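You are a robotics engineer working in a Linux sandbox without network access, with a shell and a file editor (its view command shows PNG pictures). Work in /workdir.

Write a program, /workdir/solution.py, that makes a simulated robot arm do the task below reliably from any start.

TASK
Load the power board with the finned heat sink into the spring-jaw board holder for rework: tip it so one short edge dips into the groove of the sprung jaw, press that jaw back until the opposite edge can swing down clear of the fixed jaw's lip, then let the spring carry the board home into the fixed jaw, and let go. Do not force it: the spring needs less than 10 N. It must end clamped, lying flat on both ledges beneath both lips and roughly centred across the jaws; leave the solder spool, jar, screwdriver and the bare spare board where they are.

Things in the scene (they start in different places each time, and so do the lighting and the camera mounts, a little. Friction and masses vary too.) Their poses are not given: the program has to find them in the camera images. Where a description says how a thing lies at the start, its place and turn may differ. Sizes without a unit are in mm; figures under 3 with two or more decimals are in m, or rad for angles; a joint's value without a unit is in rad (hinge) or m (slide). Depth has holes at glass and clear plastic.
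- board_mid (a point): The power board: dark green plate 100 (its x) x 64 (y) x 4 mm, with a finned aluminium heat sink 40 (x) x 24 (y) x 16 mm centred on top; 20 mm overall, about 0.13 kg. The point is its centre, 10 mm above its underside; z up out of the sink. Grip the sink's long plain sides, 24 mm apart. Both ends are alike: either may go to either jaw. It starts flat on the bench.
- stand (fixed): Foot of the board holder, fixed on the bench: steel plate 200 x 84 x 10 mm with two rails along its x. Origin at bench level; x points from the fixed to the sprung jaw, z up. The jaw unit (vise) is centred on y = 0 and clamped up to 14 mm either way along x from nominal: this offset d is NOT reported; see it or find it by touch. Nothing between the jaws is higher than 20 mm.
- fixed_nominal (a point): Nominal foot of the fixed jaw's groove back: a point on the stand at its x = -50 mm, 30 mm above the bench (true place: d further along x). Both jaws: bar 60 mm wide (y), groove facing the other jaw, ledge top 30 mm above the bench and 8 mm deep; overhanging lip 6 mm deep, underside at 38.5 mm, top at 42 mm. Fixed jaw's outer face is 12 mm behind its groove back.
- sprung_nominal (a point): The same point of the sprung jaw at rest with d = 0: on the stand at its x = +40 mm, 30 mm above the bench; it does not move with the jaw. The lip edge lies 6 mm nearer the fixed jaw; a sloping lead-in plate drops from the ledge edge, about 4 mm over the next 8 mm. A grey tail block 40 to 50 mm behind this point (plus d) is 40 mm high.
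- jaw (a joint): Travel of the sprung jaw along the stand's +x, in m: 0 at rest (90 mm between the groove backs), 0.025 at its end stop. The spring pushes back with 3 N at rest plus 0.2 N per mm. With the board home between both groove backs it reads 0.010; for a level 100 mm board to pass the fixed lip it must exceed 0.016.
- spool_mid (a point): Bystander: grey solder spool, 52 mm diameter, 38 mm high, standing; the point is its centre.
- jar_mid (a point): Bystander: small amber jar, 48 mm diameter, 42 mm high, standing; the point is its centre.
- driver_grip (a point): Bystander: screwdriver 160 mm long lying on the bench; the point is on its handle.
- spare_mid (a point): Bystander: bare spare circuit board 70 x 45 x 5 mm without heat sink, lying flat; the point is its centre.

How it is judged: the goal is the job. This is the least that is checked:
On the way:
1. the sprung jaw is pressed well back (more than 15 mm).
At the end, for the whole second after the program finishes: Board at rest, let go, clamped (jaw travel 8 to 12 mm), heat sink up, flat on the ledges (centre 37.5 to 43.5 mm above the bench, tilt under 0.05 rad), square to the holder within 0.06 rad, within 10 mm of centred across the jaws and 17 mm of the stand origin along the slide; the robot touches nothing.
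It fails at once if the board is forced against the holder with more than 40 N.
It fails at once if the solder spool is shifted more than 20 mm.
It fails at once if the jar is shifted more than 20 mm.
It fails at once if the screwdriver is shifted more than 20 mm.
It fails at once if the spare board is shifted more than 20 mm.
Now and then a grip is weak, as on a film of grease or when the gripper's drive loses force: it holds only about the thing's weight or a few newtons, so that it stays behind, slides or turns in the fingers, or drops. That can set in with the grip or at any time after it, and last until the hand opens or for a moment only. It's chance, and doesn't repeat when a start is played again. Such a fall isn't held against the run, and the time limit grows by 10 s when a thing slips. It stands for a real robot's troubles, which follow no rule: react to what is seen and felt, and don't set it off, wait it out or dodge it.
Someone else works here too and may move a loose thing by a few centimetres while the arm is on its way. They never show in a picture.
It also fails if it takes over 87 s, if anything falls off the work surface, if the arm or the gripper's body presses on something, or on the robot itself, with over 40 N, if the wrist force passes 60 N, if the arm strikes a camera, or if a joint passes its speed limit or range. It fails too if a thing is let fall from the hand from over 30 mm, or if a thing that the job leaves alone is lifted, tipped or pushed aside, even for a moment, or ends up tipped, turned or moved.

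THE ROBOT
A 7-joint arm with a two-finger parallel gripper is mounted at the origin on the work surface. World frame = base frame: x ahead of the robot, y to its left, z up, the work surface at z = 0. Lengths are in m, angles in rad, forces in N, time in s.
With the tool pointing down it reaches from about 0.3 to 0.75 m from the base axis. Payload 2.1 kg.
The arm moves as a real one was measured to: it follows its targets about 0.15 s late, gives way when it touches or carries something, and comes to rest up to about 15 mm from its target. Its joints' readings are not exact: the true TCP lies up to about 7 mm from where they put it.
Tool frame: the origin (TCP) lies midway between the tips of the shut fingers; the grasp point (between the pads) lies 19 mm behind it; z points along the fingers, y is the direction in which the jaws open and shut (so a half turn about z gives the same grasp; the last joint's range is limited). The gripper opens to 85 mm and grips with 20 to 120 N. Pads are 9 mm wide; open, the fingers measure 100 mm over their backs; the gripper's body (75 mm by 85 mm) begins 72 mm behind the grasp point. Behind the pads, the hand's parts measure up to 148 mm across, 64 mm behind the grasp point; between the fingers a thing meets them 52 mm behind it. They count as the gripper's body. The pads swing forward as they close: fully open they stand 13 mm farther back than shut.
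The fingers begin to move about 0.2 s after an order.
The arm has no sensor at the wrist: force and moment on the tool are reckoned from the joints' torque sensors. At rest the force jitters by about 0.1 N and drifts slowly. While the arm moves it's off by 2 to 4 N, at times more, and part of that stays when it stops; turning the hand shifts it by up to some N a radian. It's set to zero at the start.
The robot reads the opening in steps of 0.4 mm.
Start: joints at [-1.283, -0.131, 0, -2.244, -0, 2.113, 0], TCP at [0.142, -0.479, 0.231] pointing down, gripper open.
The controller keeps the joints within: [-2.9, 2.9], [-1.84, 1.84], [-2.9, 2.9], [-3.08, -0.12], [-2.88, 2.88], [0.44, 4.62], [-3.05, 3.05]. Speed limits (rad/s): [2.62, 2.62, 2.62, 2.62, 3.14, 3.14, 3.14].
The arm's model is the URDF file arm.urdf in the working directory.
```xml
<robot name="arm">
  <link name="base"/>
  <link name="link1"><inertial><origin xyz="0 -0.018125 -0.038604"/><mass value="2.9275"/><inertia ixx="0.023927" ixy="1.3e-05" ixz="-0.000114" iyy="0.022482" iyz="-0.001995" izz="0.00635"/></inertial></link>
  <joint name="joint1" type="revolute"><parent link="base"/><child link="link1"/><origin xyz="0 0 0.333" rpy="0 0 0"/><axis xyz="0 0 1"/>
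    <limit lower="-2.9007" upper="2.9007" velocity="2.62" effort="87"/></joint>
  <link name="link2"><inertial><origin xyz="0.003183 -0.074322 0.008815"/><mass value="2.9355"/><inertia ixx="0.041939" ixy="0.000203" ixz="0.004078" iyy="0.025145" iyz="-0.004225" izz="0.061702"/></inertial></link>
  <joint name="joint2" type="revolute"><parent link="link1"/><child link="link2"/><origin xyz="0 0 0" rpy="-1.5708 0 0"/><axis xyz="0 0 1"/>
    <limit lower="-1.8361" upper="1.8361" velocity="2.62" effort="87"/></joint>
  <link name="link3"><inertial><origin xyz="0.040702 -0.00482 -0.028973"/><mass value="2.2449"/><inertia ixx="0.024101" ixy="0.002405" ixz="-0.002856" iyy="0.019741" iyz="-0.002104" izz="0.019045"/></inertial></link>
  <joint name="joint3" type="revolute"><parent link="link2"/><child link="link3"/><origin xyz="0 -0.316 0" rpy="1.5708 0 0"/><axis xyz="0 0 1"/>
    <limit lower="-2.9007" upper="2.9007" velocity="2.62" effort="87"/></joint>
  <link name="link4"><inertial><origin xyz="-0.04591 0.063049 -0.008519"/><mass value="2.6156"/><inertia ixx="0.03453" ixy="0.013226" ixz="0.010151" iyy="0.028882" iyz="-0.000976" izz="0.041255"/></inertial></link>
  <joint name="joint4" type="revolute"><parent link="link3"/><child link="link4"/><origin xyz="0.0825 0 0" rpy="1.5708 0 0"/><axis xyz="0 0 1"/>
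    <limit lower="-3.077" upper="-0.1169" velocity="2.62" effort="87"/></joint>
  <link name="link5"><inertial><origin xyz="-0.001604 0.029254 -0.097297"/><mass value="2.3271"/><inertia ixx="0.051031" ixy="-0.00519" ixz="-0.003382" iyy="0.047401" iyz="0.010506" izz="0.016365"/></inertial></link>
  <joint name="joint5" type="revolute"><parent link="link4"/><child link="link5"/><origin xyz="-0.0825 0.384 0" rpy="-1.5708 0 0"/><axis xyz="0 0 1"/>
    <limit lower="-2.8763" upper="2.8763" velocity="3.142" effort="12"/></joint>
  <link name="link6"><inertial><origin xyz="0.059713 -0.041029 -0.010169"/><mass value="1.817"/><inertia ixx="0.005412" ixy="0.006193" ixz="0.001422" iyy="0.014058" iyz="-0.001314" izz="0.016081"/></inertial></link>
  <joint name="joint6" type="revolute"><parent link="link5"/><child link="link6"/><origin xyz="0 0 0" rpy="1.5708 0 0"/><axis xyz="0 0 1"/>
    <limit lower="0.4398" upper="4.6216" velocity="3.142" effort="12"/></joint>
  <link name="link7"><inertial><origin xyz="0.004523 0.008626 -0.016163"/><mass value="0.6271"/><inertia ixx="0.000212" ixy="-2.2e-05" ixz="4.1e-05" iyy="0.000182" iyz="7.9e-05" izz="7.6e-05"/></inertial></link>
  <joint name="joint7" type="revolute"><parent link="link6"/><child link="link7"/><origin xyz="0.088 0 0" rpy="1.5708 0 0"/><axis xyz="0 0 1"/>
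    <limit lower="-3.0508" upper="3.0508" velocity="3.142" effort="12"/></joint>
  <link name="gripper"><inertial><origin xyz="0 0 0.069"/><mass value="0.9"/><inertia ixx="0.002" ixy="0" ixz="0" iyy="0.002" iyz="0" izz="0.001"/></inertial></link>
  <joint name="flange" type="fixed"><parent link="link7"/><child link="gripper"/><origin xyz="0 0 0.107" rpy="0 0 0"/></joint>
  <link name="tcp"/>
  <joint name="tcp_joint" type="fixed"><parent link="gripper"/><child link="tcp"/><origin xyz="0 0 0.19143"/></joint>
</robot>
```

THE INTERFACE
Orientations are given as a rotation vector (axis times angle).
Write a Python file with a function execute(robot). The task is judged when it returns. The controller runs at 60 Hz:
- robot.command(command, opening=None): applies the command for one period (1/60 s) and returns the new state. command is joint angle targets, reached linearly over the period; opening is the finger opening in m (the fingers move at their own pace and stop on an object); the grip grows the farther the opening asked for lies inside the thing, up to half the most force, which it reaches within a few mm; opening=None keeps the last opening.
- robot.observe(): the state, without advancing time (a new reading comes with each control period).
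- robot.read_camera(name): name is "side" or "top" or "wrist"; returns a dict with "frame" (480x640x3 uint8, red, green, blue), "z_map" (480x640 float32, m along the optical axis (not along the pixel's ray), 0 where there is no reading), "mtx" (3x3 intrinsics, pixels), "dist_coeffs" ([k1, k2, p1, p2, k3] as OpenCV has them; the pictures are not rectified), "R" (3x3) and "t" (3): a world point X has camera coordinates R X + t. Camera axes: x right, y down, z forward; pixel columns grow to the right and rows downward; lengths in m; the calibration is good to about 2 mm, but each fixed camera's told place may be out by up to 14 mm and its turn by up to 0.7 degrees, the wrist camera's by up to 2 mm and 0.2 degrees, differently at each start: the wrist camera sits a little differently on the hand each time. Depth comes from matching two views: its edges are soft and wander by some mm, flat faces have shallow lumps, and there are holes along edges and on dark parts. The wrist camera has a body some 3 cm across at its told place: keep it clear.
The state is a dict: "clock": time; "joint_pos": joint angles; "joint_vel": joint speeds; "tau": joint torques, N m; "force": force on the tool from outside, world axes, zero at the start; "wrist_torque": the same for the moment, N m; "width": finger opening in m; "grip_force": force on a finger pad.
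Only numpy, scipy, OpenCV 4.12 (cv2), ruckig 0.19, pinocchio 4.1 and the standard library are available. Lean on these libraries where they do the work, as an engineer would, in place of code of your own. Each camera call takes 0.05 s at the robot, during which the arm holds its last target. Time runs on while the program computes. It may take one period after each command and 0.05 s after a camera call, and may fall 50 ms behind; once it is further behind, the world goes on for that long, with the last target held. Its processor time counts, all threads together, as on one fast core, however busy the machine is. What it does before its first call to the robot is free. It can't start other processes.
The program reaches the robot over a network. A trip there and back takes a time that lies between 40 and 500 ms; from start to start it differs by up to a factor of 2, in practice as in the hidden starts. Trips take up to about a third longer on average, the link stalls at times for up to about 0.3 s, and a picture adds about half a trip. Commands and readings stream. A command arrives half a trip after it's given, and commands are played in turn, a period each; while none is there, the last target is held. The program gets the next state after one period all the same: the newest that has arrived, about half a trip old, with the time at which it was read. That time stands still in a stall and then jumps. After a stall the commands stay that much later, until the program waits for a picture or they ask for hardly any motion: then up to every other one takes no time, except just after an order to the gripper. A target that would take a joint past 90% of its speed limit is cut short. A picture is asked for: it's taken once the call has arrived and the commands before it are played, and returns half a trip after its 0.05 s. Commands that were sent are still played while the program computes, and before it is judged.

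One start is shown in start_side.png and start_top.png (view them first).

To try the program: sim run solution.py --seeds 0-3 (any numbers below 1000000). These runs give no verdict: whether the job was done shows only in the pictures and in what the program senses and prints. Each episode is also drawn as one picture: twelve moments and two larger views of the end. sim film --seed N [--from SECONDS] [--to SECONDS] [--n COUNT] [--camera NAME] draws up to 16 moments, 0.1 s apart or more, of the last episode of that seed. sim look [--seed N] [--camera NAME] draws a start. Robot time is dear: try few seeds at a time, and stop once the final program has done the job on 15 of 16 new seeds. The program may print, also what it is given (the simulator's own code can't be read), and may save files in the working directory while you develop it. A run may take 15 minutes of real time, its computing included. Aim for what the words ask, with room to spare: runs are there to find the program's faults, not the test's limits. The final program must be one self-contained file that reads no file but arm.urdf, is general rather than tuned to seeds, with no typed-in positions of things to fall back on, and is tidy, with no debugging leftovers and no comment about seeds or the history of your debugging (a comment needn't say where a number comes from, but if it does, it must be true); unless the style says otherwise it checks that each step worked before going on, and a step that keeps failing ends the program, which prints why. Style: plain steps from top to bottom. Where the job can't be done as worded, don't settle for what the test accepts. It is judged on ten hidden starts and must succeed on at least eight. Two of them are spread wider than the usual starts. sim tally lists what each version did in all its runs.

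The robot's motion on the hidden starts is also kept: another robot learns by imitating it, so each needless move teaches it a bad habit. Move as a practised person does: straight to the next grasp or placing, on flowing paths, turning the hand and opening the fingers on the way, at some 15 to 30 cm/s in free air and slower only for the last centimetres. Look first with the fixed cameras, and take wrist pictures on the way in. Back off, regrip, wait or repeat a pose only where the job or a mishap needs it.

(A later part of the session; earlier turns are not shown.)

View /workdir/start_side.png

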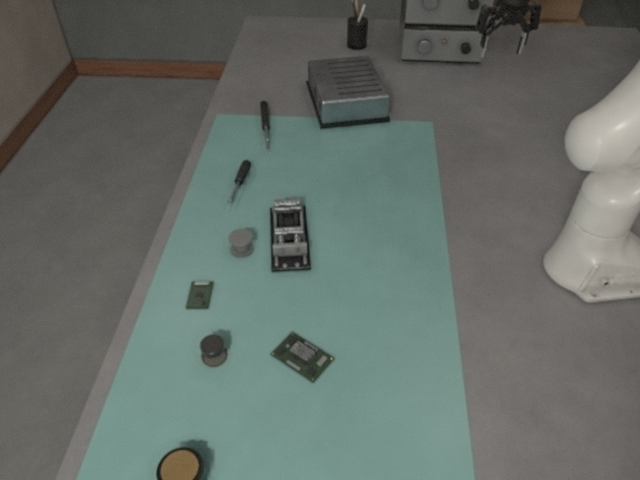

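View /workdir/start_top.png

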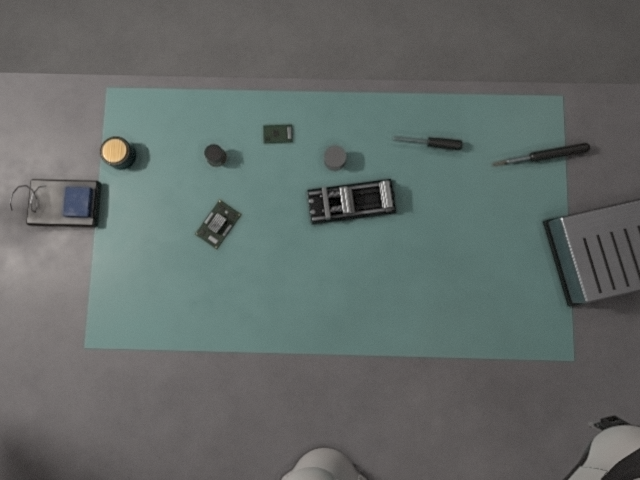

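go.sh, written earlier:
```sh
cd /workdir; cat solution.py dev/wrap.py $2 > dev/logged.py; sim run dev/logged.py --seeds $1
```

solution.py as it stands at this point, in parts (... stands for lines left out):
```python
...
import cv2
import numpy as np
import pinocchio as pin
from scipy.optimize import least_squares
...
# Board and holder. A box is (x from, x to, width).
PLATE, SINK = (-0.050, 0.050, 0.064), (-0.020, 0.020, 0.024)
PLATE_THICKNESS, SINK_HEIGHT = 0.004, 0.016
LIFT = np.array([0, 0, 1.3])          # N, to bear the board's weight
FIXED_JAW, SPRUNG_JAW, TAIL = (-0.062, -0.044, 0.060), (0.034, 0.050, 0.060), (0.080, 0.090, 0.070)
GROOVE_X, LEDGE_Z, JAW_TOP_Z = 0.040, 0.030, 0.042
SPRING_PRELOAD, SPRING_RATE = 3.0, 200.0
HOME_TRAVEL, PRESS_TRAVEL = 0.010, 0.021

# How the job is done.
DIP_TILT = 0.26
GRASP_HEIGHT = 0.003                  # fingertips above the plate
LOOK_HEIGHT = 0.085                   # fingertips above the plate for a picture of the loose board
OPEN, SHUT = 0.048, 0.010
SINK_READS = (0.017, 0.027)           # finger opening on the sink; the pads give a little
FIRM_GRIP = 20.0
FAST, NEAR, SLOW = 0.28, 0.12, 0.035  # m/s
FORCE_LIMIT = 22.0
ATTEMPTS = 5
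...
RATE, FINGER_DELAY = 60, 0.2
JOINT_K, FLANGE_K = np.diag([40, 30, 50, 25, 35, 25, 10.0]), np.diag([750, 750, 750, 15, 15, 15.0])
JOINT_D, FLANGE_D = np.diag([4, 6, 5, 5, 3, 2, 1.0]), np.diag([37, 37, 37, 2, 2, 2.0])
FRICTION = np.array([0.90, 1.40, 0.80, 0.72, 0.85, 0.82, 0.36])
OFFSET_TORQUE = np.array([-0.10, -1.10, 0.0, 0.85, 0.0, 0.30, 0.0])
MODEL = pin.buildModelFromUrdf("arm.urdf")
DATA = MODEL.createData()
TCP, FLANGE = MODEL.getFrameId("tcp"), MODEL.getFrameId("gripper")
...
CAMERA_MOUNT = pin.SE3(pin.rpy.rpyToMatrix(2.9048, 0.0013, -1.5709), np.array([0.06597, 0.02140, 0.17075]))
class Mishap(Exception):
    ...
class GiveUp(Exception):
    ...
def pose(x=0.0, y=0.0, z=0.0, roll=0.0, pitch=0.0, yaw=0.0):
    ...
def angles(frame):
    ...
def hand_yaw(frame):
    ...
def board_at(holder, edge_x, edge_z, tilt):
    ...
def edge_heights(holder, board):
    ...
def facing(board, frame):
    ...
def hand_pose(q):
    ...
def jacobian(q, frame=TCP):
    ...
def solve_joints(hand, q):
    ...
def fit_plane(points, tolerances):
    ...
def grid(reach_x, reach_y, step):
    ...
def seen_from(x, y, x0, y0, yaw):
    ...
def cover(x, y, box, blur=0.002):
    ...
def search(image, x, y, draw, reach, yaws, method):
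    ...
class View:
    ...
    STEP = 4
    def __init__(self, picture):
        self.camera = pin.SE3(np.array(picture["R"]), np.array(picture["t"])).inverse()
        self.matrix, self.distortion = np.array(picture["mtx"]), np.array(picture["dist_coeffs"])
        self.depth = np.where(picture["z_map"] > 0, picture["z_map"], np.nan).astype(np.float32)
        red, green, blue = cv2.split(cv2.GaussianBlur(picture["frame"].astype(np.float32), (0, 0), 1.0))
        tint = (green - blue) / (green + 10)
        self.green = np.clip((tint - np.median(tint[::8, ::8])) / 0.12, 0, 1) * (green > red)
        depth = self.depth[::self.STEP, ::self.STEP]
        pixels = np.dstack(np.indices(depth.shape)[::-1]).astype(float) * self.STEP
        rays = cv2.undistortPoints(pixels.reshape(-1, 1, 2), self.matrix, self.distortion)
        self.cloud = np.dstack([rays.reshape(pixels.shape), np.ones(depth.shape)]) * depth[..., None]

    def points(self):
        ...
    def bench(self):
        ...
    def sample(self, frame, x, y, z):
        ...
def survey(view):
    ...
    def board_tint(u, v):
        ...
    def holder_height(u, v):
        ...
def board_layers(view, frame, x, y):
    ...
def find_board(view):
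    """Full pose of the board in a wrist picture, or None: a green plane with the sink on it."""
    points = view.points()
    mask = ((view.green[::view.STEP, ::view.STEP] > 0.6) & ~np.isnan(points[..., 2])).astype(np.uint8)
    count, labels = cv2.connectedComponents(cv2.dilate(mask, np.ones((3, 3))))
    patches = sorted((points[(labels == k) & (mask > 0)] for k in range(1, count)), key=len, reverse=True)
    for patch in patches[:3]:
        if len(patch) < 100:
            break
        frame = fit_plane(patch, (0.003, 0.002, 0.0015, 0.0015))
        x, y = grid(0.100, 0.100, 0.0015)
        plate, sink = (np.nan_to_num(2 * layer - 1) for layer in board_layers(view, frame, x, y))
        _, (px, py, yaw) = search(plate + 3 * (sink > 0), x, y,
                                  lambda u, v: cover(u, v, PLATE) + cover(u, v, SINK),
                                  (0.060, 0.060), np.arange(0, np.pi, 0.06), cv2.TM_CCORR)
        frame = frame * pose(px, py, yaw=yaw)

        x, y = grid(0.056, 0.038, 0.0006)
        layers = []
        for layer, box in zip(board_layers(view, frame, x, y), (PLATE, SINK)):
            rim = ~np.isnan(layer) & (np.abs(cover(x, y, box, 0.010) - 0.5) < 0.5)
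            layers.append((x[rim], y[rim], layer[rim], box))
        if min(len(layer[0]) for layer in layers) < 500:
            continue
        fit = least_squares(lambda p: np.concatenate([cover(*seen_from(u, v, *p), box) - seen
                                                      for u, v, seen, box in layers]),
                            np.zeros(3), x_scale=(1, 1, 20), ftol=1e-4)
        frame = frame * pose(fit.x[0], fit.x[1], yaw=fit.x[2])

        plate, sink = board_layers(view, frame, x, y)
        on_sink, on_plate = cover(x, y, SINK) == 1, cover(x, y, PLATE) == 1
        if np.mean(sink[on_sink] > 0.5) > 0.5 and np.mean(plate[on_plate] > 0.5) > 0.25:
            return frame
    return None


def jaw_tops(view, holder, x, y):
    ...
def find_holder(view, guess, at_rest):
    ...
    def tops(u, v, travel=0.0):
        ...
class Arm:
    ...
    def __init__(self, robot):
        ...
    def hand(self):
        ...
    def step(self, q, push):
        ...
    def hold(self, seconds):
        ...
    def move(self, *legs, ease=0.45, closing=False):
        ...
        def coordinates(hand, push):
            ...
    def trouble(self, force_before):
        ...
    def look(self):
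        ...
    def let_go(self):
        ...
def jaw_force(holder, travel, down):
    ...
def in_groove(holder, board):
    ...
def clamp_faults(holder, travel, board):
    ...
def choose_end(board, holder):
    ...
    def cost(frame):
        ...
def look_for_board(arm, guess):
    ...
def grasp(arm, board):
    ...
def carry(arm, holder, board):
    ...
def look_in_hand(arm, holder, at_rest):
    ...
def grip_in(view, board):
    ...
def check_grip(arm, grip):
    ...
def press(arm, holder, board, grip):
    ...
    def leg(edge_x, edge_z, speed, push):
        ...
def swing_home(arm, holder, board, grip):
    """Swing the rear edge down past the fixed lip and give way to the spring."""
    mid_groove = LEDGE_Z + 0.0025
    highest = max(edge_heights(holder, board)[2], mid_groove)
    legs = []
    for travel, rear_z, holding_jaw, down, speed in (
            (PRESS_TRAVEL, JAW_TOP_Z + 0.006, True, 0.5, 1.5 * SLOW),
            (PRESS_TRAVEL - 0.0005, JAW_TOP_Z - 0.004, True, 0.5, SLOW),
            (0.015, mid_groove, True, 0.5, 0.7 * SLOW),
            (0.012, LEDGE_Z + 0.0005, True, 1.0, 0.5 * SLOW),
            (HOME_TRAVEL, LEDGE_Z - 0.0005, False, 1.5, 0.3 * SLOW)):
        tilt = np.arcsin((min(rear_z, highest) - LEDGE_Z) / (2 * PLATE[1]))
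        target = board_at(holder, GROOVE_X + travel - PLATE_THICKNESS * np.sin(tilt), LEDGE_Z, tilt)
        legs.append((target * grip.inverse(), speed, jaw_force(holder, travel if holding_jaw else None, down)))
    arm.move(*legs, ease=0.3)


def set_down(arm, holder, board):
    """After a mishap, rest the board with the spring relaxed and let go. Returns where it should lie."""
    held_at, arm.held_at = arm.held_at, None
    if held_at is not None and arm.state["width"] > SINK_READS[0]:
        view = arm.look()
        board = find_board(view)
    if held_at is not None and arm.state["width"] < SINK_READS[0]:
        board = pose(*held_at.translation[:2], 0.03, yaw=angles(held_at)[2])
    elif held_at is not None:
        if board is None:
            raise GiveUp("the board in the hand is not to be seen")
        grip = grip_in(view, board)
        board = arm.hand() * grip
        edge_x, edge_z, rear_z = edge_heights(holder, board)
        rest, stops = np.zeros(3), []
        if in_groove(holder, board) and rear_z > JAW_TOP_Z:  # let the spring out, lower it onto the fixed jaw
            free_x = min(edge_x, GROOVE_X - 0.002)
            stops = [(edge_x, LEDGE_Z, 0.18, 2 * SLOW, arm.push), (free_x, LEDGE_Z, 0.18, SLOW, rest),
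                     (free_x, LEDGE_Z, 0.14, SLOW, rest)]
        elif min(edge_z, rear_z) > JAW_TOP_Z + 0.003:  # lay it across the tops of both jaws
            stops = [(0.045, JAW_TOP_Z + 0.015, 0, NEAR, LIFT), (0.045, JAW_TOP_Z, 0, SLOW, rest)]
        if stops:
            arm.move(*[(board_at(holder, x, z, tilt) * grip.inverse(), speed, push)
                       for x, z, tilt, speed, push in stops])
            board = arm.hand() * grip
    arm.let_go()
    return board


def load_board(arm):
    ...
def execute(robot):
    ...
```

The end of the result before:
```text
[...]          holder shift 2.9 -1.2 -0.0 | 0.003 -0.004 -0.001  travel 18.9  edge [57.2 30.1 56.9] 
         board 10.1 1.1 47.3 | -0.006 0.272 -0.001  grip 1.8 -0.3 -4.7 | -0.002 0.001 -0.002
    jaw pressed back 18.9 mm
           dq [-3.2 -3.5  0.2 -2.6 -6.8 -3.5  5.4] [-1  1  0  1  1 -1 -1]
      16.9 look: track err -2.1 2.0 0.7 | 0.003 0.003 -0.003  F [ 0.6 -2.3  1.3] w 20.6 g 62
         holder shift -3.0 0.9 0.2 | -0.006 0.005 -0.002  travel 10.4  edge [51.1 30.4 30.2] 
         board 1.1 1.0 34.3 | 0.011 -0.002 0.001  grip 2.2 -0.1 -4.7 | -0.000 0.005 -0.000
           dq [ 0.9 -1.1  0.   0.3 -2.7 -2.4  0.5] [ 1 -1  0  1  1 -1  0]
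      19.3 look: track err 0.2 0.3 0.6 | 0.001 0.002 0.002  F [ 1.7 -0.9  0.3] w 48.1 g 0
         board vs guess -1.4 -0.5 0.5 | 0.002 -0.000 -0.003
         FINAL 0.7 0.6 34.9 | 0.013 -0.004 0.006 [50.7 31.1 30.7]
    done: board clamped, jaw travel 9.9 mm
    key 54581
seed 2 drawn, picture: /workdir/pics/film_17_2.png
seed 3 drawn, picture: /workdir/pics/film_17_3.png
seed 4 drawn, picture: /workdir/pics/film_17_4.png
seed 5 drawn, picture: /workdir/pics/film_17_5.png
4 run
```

```bash
cd /workdir; cat > dev/dbg.py <<'E'
import sys,pickle; sys.path.insert(0,'.')
import solution; from solution import *
LOG,PICS=pickle.load(open(f'data/run{sys.argv[1]}.pkl','rb'));c=PICS[int(sys.argv[2])][0];v=View(c)
_b=solution.board_layers;ims=[]
def bl(view,frame,x,y):
    r=_b(view,frame,x,y);print(frame.translation,angles(frame),[np.mean(l[cover(x,y,b)==1]>.5) for l,b in zip(r,(PLATE,SINK))])
    ims.append(np.hstack([cv2.resize(np.dstack([np.where(np.isnan(l),200,l*255),np.nan_to_num(l)*255,np.nan_to_num(l)*255]).astype(np.uint8),(640,int(640*l.shape[0]/l.shape[1])),interpolation=0) for l in r]));return r
solution.board_layers=bl
print(find_board(v))
cv2.imwrite('pics/a.png',np.vstack([np.hstack([c['frame'][...,::-1],np.dstack([v.green*255]*3).astype(np.uint8)])]+ims[:3]))
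E
python3 dev/dbg.py 93355 4
```

View /workdir/pics/a.png

```text
[ 0.66664461 -0.2077268   0.03592655] [-1.33099969e-02 -4.64046745e-04  3.08827600e-06] [np.float64(0.22326454033771106), np.float64(0.32)]
[ 0.66514455 -0.22722508  0.03618539] [-0.00451249  0.01253036  1.25997173] [np.float64(0.2375960450294836), np.float64(0.915057915057915)]
[ 0.66453666 -0.22729973  0.0361861 ] [-0.00486179  0.01239901  1.23194935] [np.float64(0.23962118053487402), np.float64(0.9133419133419134)]
None
```

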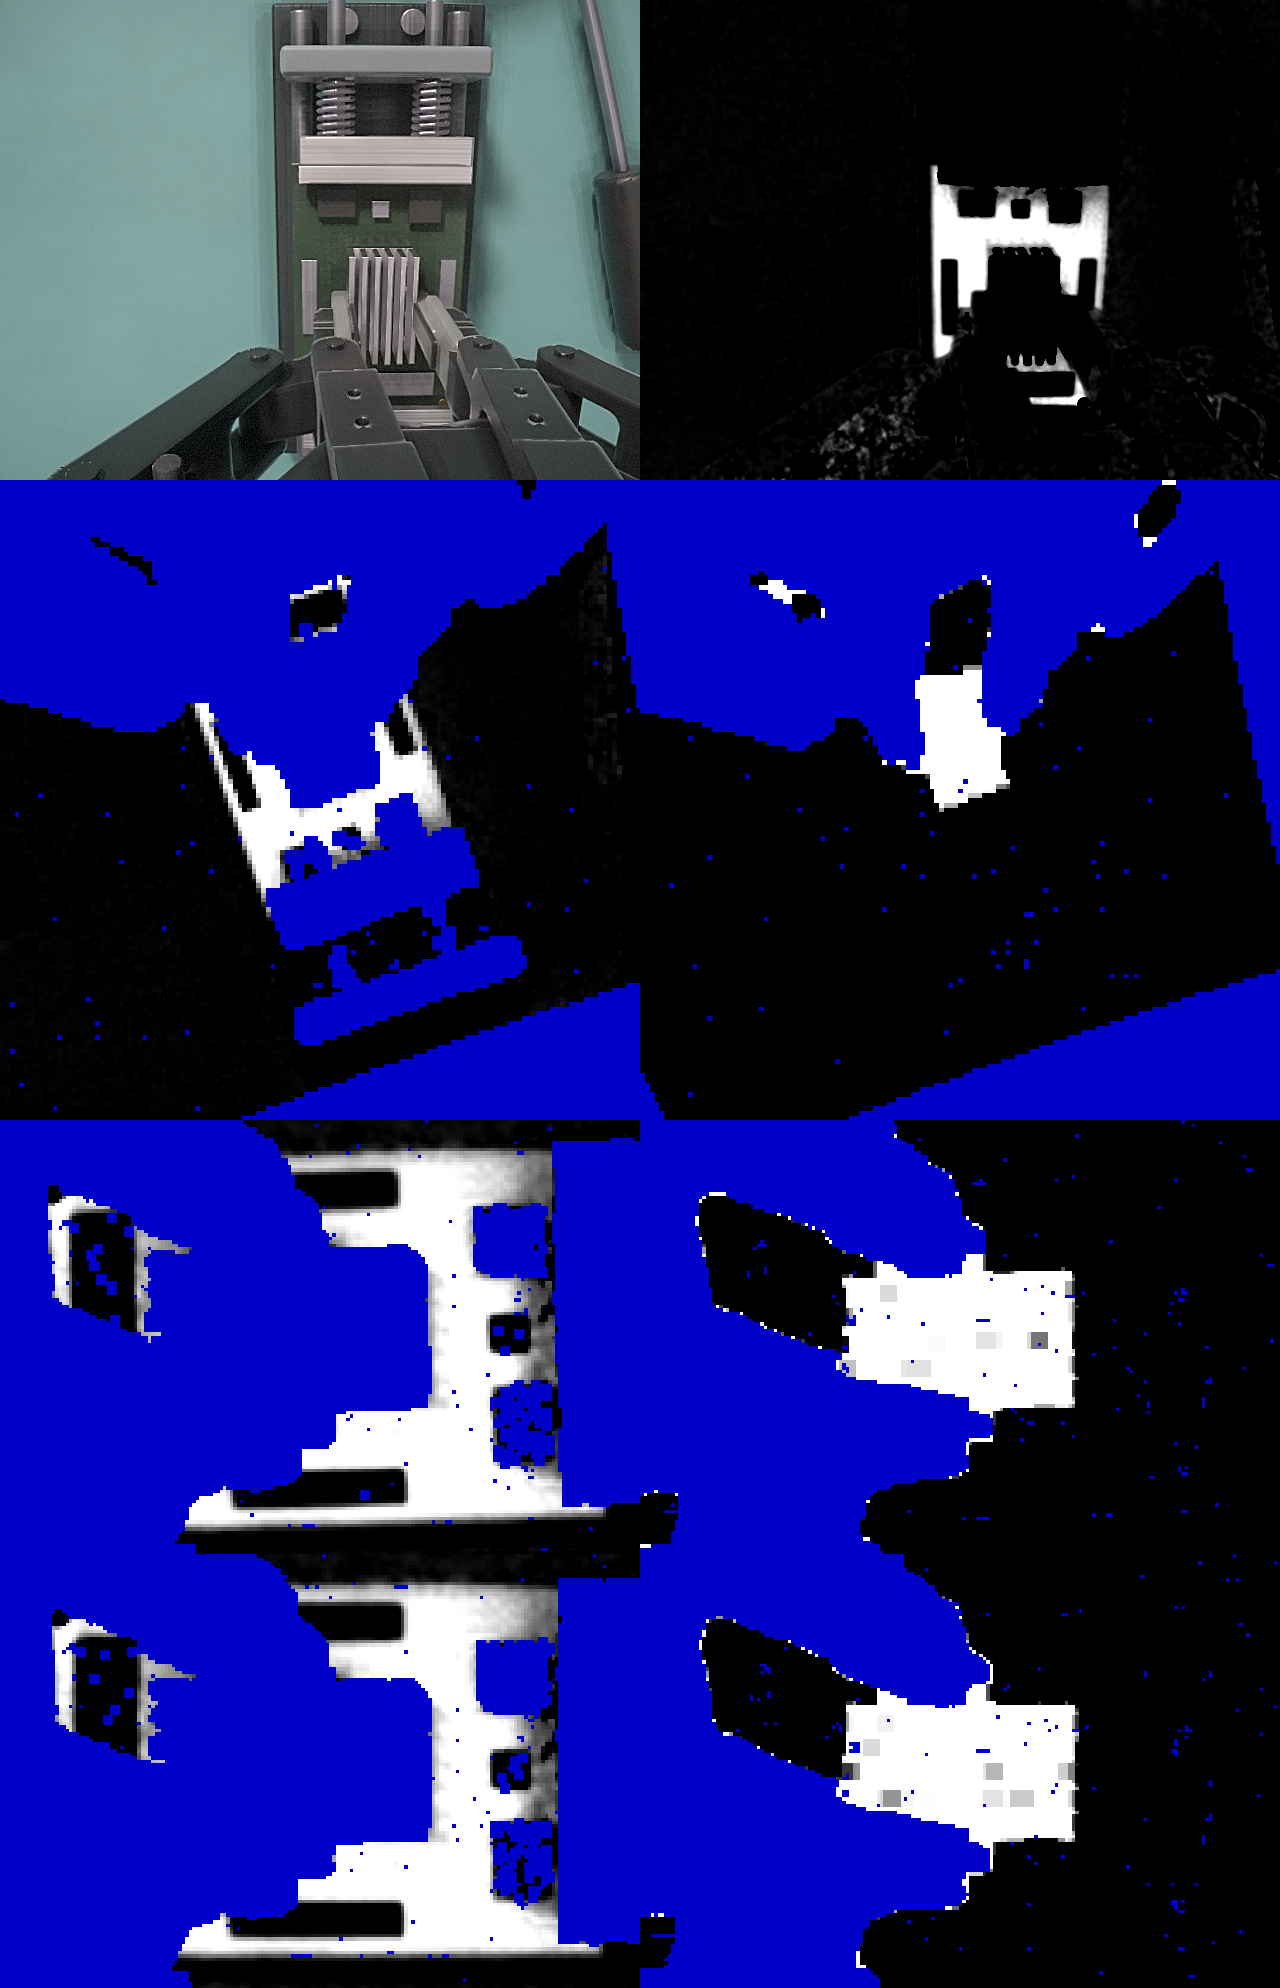

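```bash
cd /workdir; cat > dev/ed.py <<'E'
s=open('/workdir/solution.py').read()
def rep(a,b):
    global s
    assert s.count(a)==1,a
    s=s.replace(a,b); open('/workdir/solution.py','w').write(s)
E
python3 - <<'E'
exec(open('dev/ed.py').read())
rep('''        tint = (green - blue) / (green + 10)
        self.green = np.clip((tint - np.median(tint[::8, ::8])) / 0.12, 0, 1) * (green > red)
''','''        # Green over blue, beyond the background's: it survives both shadow and glare on the board.
        excess = green * np.median(blue[::8, ::8] / (green[::8, ::8] + 1e-3)) - blue
        self.green = np.clip(excess / (0.035 * green + 5), 0, 1) * (green > red)
''')
rep('''        on_sink, on_plate = cover(x, y, SINK) == 1, cover(x, y, PLATE) == 1
        if np.mean(sink[on_sink] > 0.5) > 0.5 and np.mean(plate[on_plate] > 0.5) > 0.25:
''','''        on_sink, on_plate = cover(x, y, SINK) == 1, (cover(x, y, PLATE) == 1) & ~np.isnan(plate)
        if np.mean(sink[on_sink] > 0.5) > 0.4 and np.mean(plate[on_plate] > 0.5) > 0.35:
''')
rep("HOME_TRAVEL, PRESS_TRAVEL = 0.010, 0.021","HOME_TRAVEL, PRESS_TRAVEL = 0.010, 0.022")
rep("(PRESS_TRAVEL, JAW_TOP_Z + 0.006,","(0.0205, JAW_TOP_Z + 0.006,")
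rep("(PRESS_TRAVEL - 0.0005, JAW_TOP_Z - 0.004,","(0.0195, JAW_TOP_Z - 0.004,")
rep("(0.015, mid_groove,","(0.014, mid_groove,")
rep("(0.012, LEDGE_Z + 0.0005,","(0.011, LEDGE_Z + 0.0005,")
rep("(HOME_TRAVEL, LEDGE_Z - 0.0005,","(0.009, LEDGE_Z - 0.0005,")
rep('''        if board is None:
            raise GiveUp("the board in the hand is not to be seen")
        grip = grip_in(view, board)
''','''        grip = pose(z=-GRASP_HEIGHT) if board is None else grip_in(view, board)
''')
E
cat > dev/t9.py <<'E'
import sys,pickle,glob; sys.path.insert(0,'.')
import solution; from solution import *
_s=search;sc=[]
def se(*a):
    r=_s(*a);sc.append(round(r[0],2));return r
_b=board_layers;last=[]
def bl(view,frame,x,y):
    r=_b(view,frame,x,y);last[:]=[round(float(np.mean(r[0][(cover(x,y,PLATE)==1)&~np.isnan(r[0])]>.5)),2),round(float(np.mean(r[1][cover(x,y,SINK)==1]>.5)),2)];return r
solution.search=se;solution.board_layers=bl
for f in sorted(glob.glob('data/run*.pkl')):
    LOG,PICS=pickle.load(open(f,'rb'));sc.clear();survey(View(PICS[0][0]));o=[sc[:]]
    for c,s in PICS[1:]:
        b=find_board(View(c));o.append(last[:] if b is not None else None)
    print(f,o)
E
python3 dev/t9.py; sed -i "s/print('       dq'.*astype(int));//" dev/wrap.py; bash dev/go.sh 4,6-10
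```

```text
data/run54581.pkl [[0.84, 0.88], [0.81, 0.94], [0.81, 0.89], [0.78, 0.89], [0.77, 0.89], [0.78, 0.84]]
data/run55918.pkl [[0.83, 0.88], [0.81, 0.68], [0.81, 0.9], [0.8, 0.91], [0.78, 0.92], [0.82, 0.87]]
data/run61691.pkl [[0.87, 0.89], [0.79, 0.92], [0.82, 0.85], [0.79, 0.91], [0.76, 0.9], [0.77, 0.92], [0.81, 0.83]]
data/run80950.pkl [[0.84, 0.81], [0.83, 0.74], [0.81, 0.9], [0.78, 0.9], [0.75, 0.89], [0.82, 0.87]]
data/run88324.pkl [[0.85, 0.87], [0.82, 0.97], [0.8, 0.91], [0.79, 0.9], [0.75, 0.88], [0.8, 0.9]]
data/run93355.pkl [[0.76, 0.83], [0.81, 0.87], [0.79, 0.92], [0.75, 0.91], [0.68, 0.91], [0.66, 0.91]]
seed 4: ran (19.82 s, 0.59 s of it while the program computed)
  peaks (forces smoothed over 0.04 s; joint_speed as a share of its limit): {'wrist_N': 7.53, 'joint_speed': 0.28}
  printed:
      5.1 look: track err 0.9 -0.9 0.7 | -0.001 -0.002 -0.001  F [ 3.4 -0.5  0.2] w 48.1 g 0
         board vs guess -7.5 -4.1 1.4 | -0.004 0.018 0.036
      10.3 look: track err 0.2 0.1 0.4 | 0.000 0.001 -0.003  F [ 0.7  3.1 -0.8] w 20.6 g 62
         holder shift 2.4 -8.2 1.9 | -0.010 0.009 0.025  travel 0.0  edge [21.2 82.2 93.9] 
         board -28.0 8.2 92.0 | 0.011 0.117 -0.031  grip 2.0 0.2 -4.5 | 0.001 -0.005 -0.004
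      13.2 look: track err 0.2 -0.1 1.1 | -0.002 0.000 0.001  F [-1.2 -3.7  1.4] w 20.6 g 62
         holder shift 2.4 -1.4 0.2 | 0.004 -0.003 0.004  travel 20.0  edge [58.4 30.1 57.4] 
         board 11.4 1.5 47.6 | -0.003 0.277 -0.003  grip 1.4 0.3 -4.5 | 0.004 0.008 -0.003
    jaw pressed back 20.0 mm
      15.9 look: track err -0.7 1.8 0.2 | 0.005 0.004 -0.000  F [-0.4  2.2  2.6] w 20.6 g 63
         holder shift -2.5 0.5 -0.4 | -0.008 0.003 0.005  travel 10.5  edge [51.  30.5 30.3] 
         board 1.0 0.9 34.4 | 0.009 -0.002 -0.001  grip 1.7 0.2 -4.5 | 0.000 0.011 0.001
      18.2 look: track err 0.5 0.1 -0.2 | 0.001 0.001 -0.001  F [0.9 2.7 0. ] w 48.1 g 0
         board vs guess -1.2 -0.8 0.4 | 0.003 0.001 0.005
         FINAL 0.8 0.5 34.7 | 0.011 -0.003 0.010 [50.8 30.9 30.6]
    done: board clamped, jaw travel 10.0 mm
    key 93355
seed 6: ran (19.82 s, 0.58 s of it while the program computed)
  peaks (forces smoothed over 0.04 s; joint_speed as a share of its limit): {'wrist_N': 7.75, 'joint_speed': 0.32}
  printed:
      5.2 look: track err -1.4 -0.3 0.2 | -0.002 0.004 -0.001  F [-7.  -3.7 -0.2] w 48.1 g 0
         board vs guess -10.2 11.5 4.7 | 0.016 0.014 0.008
      10.4 look: track err 0.0 0.2 0.3 | 0.001 0.002 -0.007  F [ 0.2  0.2 -1.2] w 20.2 g 62
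         holder shift -7.8 -12.9 4.8 | -0.008 0.011 0.058  travel 0.0  edge [32.2 78.8 90.7] 
         board -16.8 12.6 88.7 | 0.008 0.119 -0.066  grip 1.6 -0.5 -4.9 | -0.001 -0.002 -0.003
      13.2 look: track err 0.4 -0.0 0.6 | 0.002 0.000 -0.003  F [ 0.2 -8.9  0.7] w 20.2 g 62
         holder shift 2.9 -1.0 0.0 | 0.003 -0.003 -0.004  travel 19.6  edge [58.2 30.  56.5] 
         board 11.0 1.3 47.1 | -0.003 0.268 -0.005  grip 1.3 -0.4 -4.9 | -0.000 0.003 -0.009
    jaw pressed back 19.6 mm
      16.0 look: track err -1.4 2.3 0.3 | 0.004 0.004 -0.005  F [-0.2 -1.5  1.8] w 20.2 g 62
         holder shift -3.4 0.7 -0.4 | -0.007 0.004 0.004  travel 10.3  edge [51.3 30.5 30.2] 
         board 1.3 1.2 34.3 | 0.011 -0.003 -0.005  grip 1.8 -0.5 -5.0 | 0.000 0.006 -0.005
      18.2 look: track err -0.2 -0.6 -0.2 | 0.001 0.003 0.000  F [ 0.6 -0.5 -0.5] w 48.1 g 0
         board vs guess -1.7 -0.4 0.4 | 0.001 0.002 0.001
         FINAL 1.0 0.8 34.7 | 0.012 -0.002 0.007 [51.  30.8 30.6]
    done: board clamped, jaw travel 10.1 mm
    key 20566
seed 7: ran (24.17 s, 0.63 s of it while the program computed)
  peaks (forces smoothed over 0.04 s; joint_speed as a share of its limit): {'wrist_N': 7.57, 'joint_speed': 0.51}
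  printed:
      4.9 look: track err -1.5 -0.6 0.2 | -0.002 0.004 -0.001  F [-2.8  1.6  0.7] w 48.1 g 0
         board vs guess -19.5 6.3 4.7 | 0.011 0.017 -0.003
    7.9 s: the board left the fingers
      9.9 look: track err -0.9 0.8 0.1 | 0.002 0.002 0.004  F [-4.3  1.5  1. ] w 48.1 g 0
         board vs guess 1.1 2.7 -21.4 | 0.013 0.017 0.002
      14.9 look: track err 0.1 0.6 0.5 | 0.001 0.000 -0.005  F [ 0.1 -1.5 -2.5] w 20.2 g 62
         holder shift 7.7 -13.9 3.1 | -0.011 0.004 0.084  travel 0.0  edge [17.  80.6 92.9] 
         board -31.9 16.7 90.7 | 0.008 0.124 -0.090  grip 1.9 0.6 -4.9 | -0.003 -0.004 -0.003
      17.7 look: track err 0.4 -0.8 0.7 | -0.002 -0.000 -0.001  F [-0.8 -8.1  0.2] w 20.2 g 62
         holder shift 2.7 -1.1 -0.4 | 0.005 -0.004 -0.003  travel 19.6  edge [58.3 29.9 57.9] 
         board 11.4 0.5 47.7 | -0.006 0.283 -0.002  grip 1.6 0.6 -5.0 | -0.002 0.016 -0.005
    jaw pressed back 19.6 mm
      20.4 look: track err -1.0 0.2 0.7 | 0.004 0.002 -0.001  F [-2.  -1.6  5.2] w 20.2 g 62
         holder shift -3.4 0.3 0.0 | -0.008 0.005 -0.000  travel 10.1  edge [51.5 30.4 30.5] 
         board 1.5 -0.6 34.4 | 0.009 0.001 0.007  grip 1.9 0.5 -5.0 | -0.006 0.024 0.002
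      22.6 look: track err 0.1 0.4 0.8 | 0.000 0.000 -0.001  F [ 0.4 -1.2 -0.8] w 48.1 g 0
         board vs guess -1.2 -0.9 0.8 | 0.002 -0.001 -0.000
         FINAL 1.4 -0.6 34.7 | 0.011 -0.002 0.010 [51.4 30.8 30.6]
    done: board clamped, jaw travel 10.0 mm
    key 63676
seed 8: ran (20.82 s, 0.62 s of it while the program computed)
  peaks (forces smoothed over 0.04 s; joint_speed as a share of its limit): {'wrist_N': 7.38, 'joint_speed': 0.35}; upsets: ['board was moved 16 mm at 4.3 s']
  printed:
      5.4 look: track err -1.4 -0.5 0.1 | -0.001 0.003 -0.001  F [7.7 3.4 0.6] w 48.1 g 0
         board vs guess -24.7 -11.3 3.0 | 0.007 0.013 0.017
      11.0 look: track err -0.0 -0.2 0.0 | 0.001 0.001 -0.003  F [ 0.5  1.5 -0.2] w 21.8 g 37
         holder shift 2.9 -6.0 3.7 | -0.006 0.015 0.032  travel 0.0  edge [19.2 79.9 91.6] 
         board -30.0 7.0 89.7 | 0.004 0.117 -0.040  grip 1.3 0.8 -4.5 | -0.002 0.000 -0.005
      14.0 look: track err 0.7 -0.9 -0.9 | 0.001 -0.001 -0.004  F [ 3.3 -5.6  0.3] w 20.2 g 66
         holder shift 3.4 -2.0 0.3 | 0.002 -0.004 -0.006  travel 20.5  edge [59.2 30.  51.4] 
         board 11.2 1.4 44.6 | -0.003 0.216 -0.006  grip 1.7 0.9 -5.1 | -0.000 -0.047 -0.012
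    jaw pressed back 20.5 mm
      16.6 look: track err -1.0 2.3 0.3 | 0.004 0.003 -0.005  F [-0.7 -0.7  1. ] w 20.2 g 66
         holder shift -2.9 1.3 -0.4 | -0.004 0.004 -0.000  travel 10.4  edge [51.1 30.3 30.5] 
         board 1.1 0.8 34.4 | 0.004 0.002 -0.005  grip 2.1 0.8 -5.1 | -0.004 -0.039 -0.012
      19.1 look: track err -0.4 -0.1 0.3 | 0.002 0.002 -0.001  F [ 0.5  0.8 -0.6] w 48.1 g 0
         board vs guess -2.1 0.2 0.2 | 0.002 -0.007 0.001
         FINAL 0.9 0.9 34.8 | 0.006 -0.007 -0.002 [50.9 31.1 30.4]
    done: board clamped, jaw travel 10.4 mm
    key 30801
seed 9: ran (17.83 s, 0.57 s of it while the program computed)
  peaks (forces smoothed over 0.04 s; joint_speed as a share of its limit): {'wrist_N': 7.71, 'joint_speed': 0.39}; upsets: ['board was moved 22 mm at 3.5 s']
  printed:
      4.6 look: track err 0.2 -0.6 0.3 | -0.001 -0.001 -0.001  F [-0.5  1.1 -0.9] w 48.1 g 0
         board vs guess 0.9 27.9 2.9 | -0.009 0.013 0.074
      8.9 look: track err -0.1 -0.2 0.6 | -0.000 0.001 -0.001  F [-0.5  0.5 -2.1] w 20.6 g 62
         holder shift -6.0 8.8 3.2 | -0.005 0.011 0.015  travel 0.0  edge [29.7 81.1 92.9] 
         board -19.4 -9.9 91.0 | 0.006 0.118 -0.015  grip 2.9 -0.6 -4.2 | 0.001 -0.002 0.001
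      11.6 look: track err 0.5 -1.1 0.7 | -0.001 -0.000 -0.001  F [ 1.9 -6.9  0.8] w 20.6 g 62
         holder shift 3.6 -1.8 -0.2 | 0.003 -0.005 0.005  travel 19.2  edge [57.6 30.2 57.2] 
         board 10.5 0.7 47.5 | -0.004 0.273 -0.007  grip 2.5 -0.6 -4.2 | 0.000 0.006 0.000
    jaw pressed back 19.2 mm
      14.2 look: track err -1.5 1.6 0.5 | 0.003 0.003 -0.004  F [-1.3 -2.7 -0.6] w 20.6 g 62
         holder shift -3.5 1.5 -0.2 | -0.006 0.005 -0.003  travel 10.4  edge [51.2 30.5 30.3] 
         board 1.2 -0.2 34.4 | 0.009 -0.002 0.000  grip 2.9 -0.7 -4.2 | 0.001 0.011 0.002
      16.3 look: track err 0.2 -0.3 0.6 | 0.001 0.000 -0.001  F [ 0.1  0.1 -1.1] w 48.1 g 0
         board vs guess -1.6 0.0 0.4 | 0.002 0.000 -0.003
         FINAL 0.7 -0.4 34.8 | 0.010 -0.004 0.004 [50.7 31.  30.6]
    done: board clamped, jaw travel 9.9 mm
    key 89540
seed 10: ran (19.19 s, 0.58 s of it while the program computed)
  peaks (forces smoothed over 0.04 s; joint_speed as a share of its limit): {'wrist_N': 7.43, 'joint_speed': 0.31}
  printed:
      4.7 look: track err 0.4 -0.8 -0.3 | 0.000 -0.001 -0.001  F [-0.3 -0.4  0.2] w 48.1 g 0
         board vs guess 7.3 -7.1 1.7 | -0.008 0.009 0.015
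      9.8 look: track err 0.2 -0.1 -0.0 | 0.001 0.000 -0.002  F [ 0.3  1.2 -2.7] w 19.9 g 66
         holder shift 6.2 0.1 2.0 | -0.007 0.007 0.096  travel 0.0  edge [15.5 74.7 91.9] 
         board -32.9 3.8 87.3 | 0.014 0.173 -0.095  grip 1.3 1.5 -8.7 | 0.005 0.049 0.000
      12.6 look: track err 0.2 -0.2 1.1 | -0.000 0.001 -0.001  F [-1.6 -7.1  1.1] w 19.9 g 66
         holder shift 2.4 -1.3 0.2 | 0.002 -0.003 -0.002  travel 19.7  edge [58.5 30.  57.6] 
         board 11.6 1.3 47.6 | -0.005 0.279 -0.007  grip 1.0 1.6 -8.7 | 0.005 0.064 -0.006
    jaw pressed back 19.7 mm
      15.4 look: track err -0.7 2.0 0.0 | 0.004 0.003 -0.004  F [-1.5  1.4  0.4] w 19.9 g 66
         holder shift -3.1 0.8 -0.6 | -0.007 0.005 0.001  travel 10.5  edge [51.5 30.5 30.3] 
         board 1.5 0.9 34.4 | 0.010 -0.001 -0.001  grip 1.3 1.4 -8.7 | 0.004 0.070 -0.002
      17.6 look: track err 0.8 0.3 0.6 | 0.001 0.001 -0.001  F [-0.9  0.4 -0.4] w 48.1 g 0
         board vs guess -0.9 -0.6 0.8 | -0.001 -0.001 0.005
         FINAL 0.9 1.0 34.8 | 0.008 -0.002 0.004 [51.  30.9 30.7]
    done: board clamped, jaw travel 9.8 mm
    key 25609
seed 4 drawn, picture: /workdir/pics/film_23_4.png
seed 6 drawn, picture: /workdir/pics/film_23_6.png
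seed 7 drawn, picture: /workdir/pics/film_23_7.png
seed 8 drawn, picture: /workdir/pics/film_23_8.png
seed 9 drawn, picture: /workdir/pics/film_23_9.png
seed 10 drawn, picture: /workdir/pics/film_23_10.png
6 run
```

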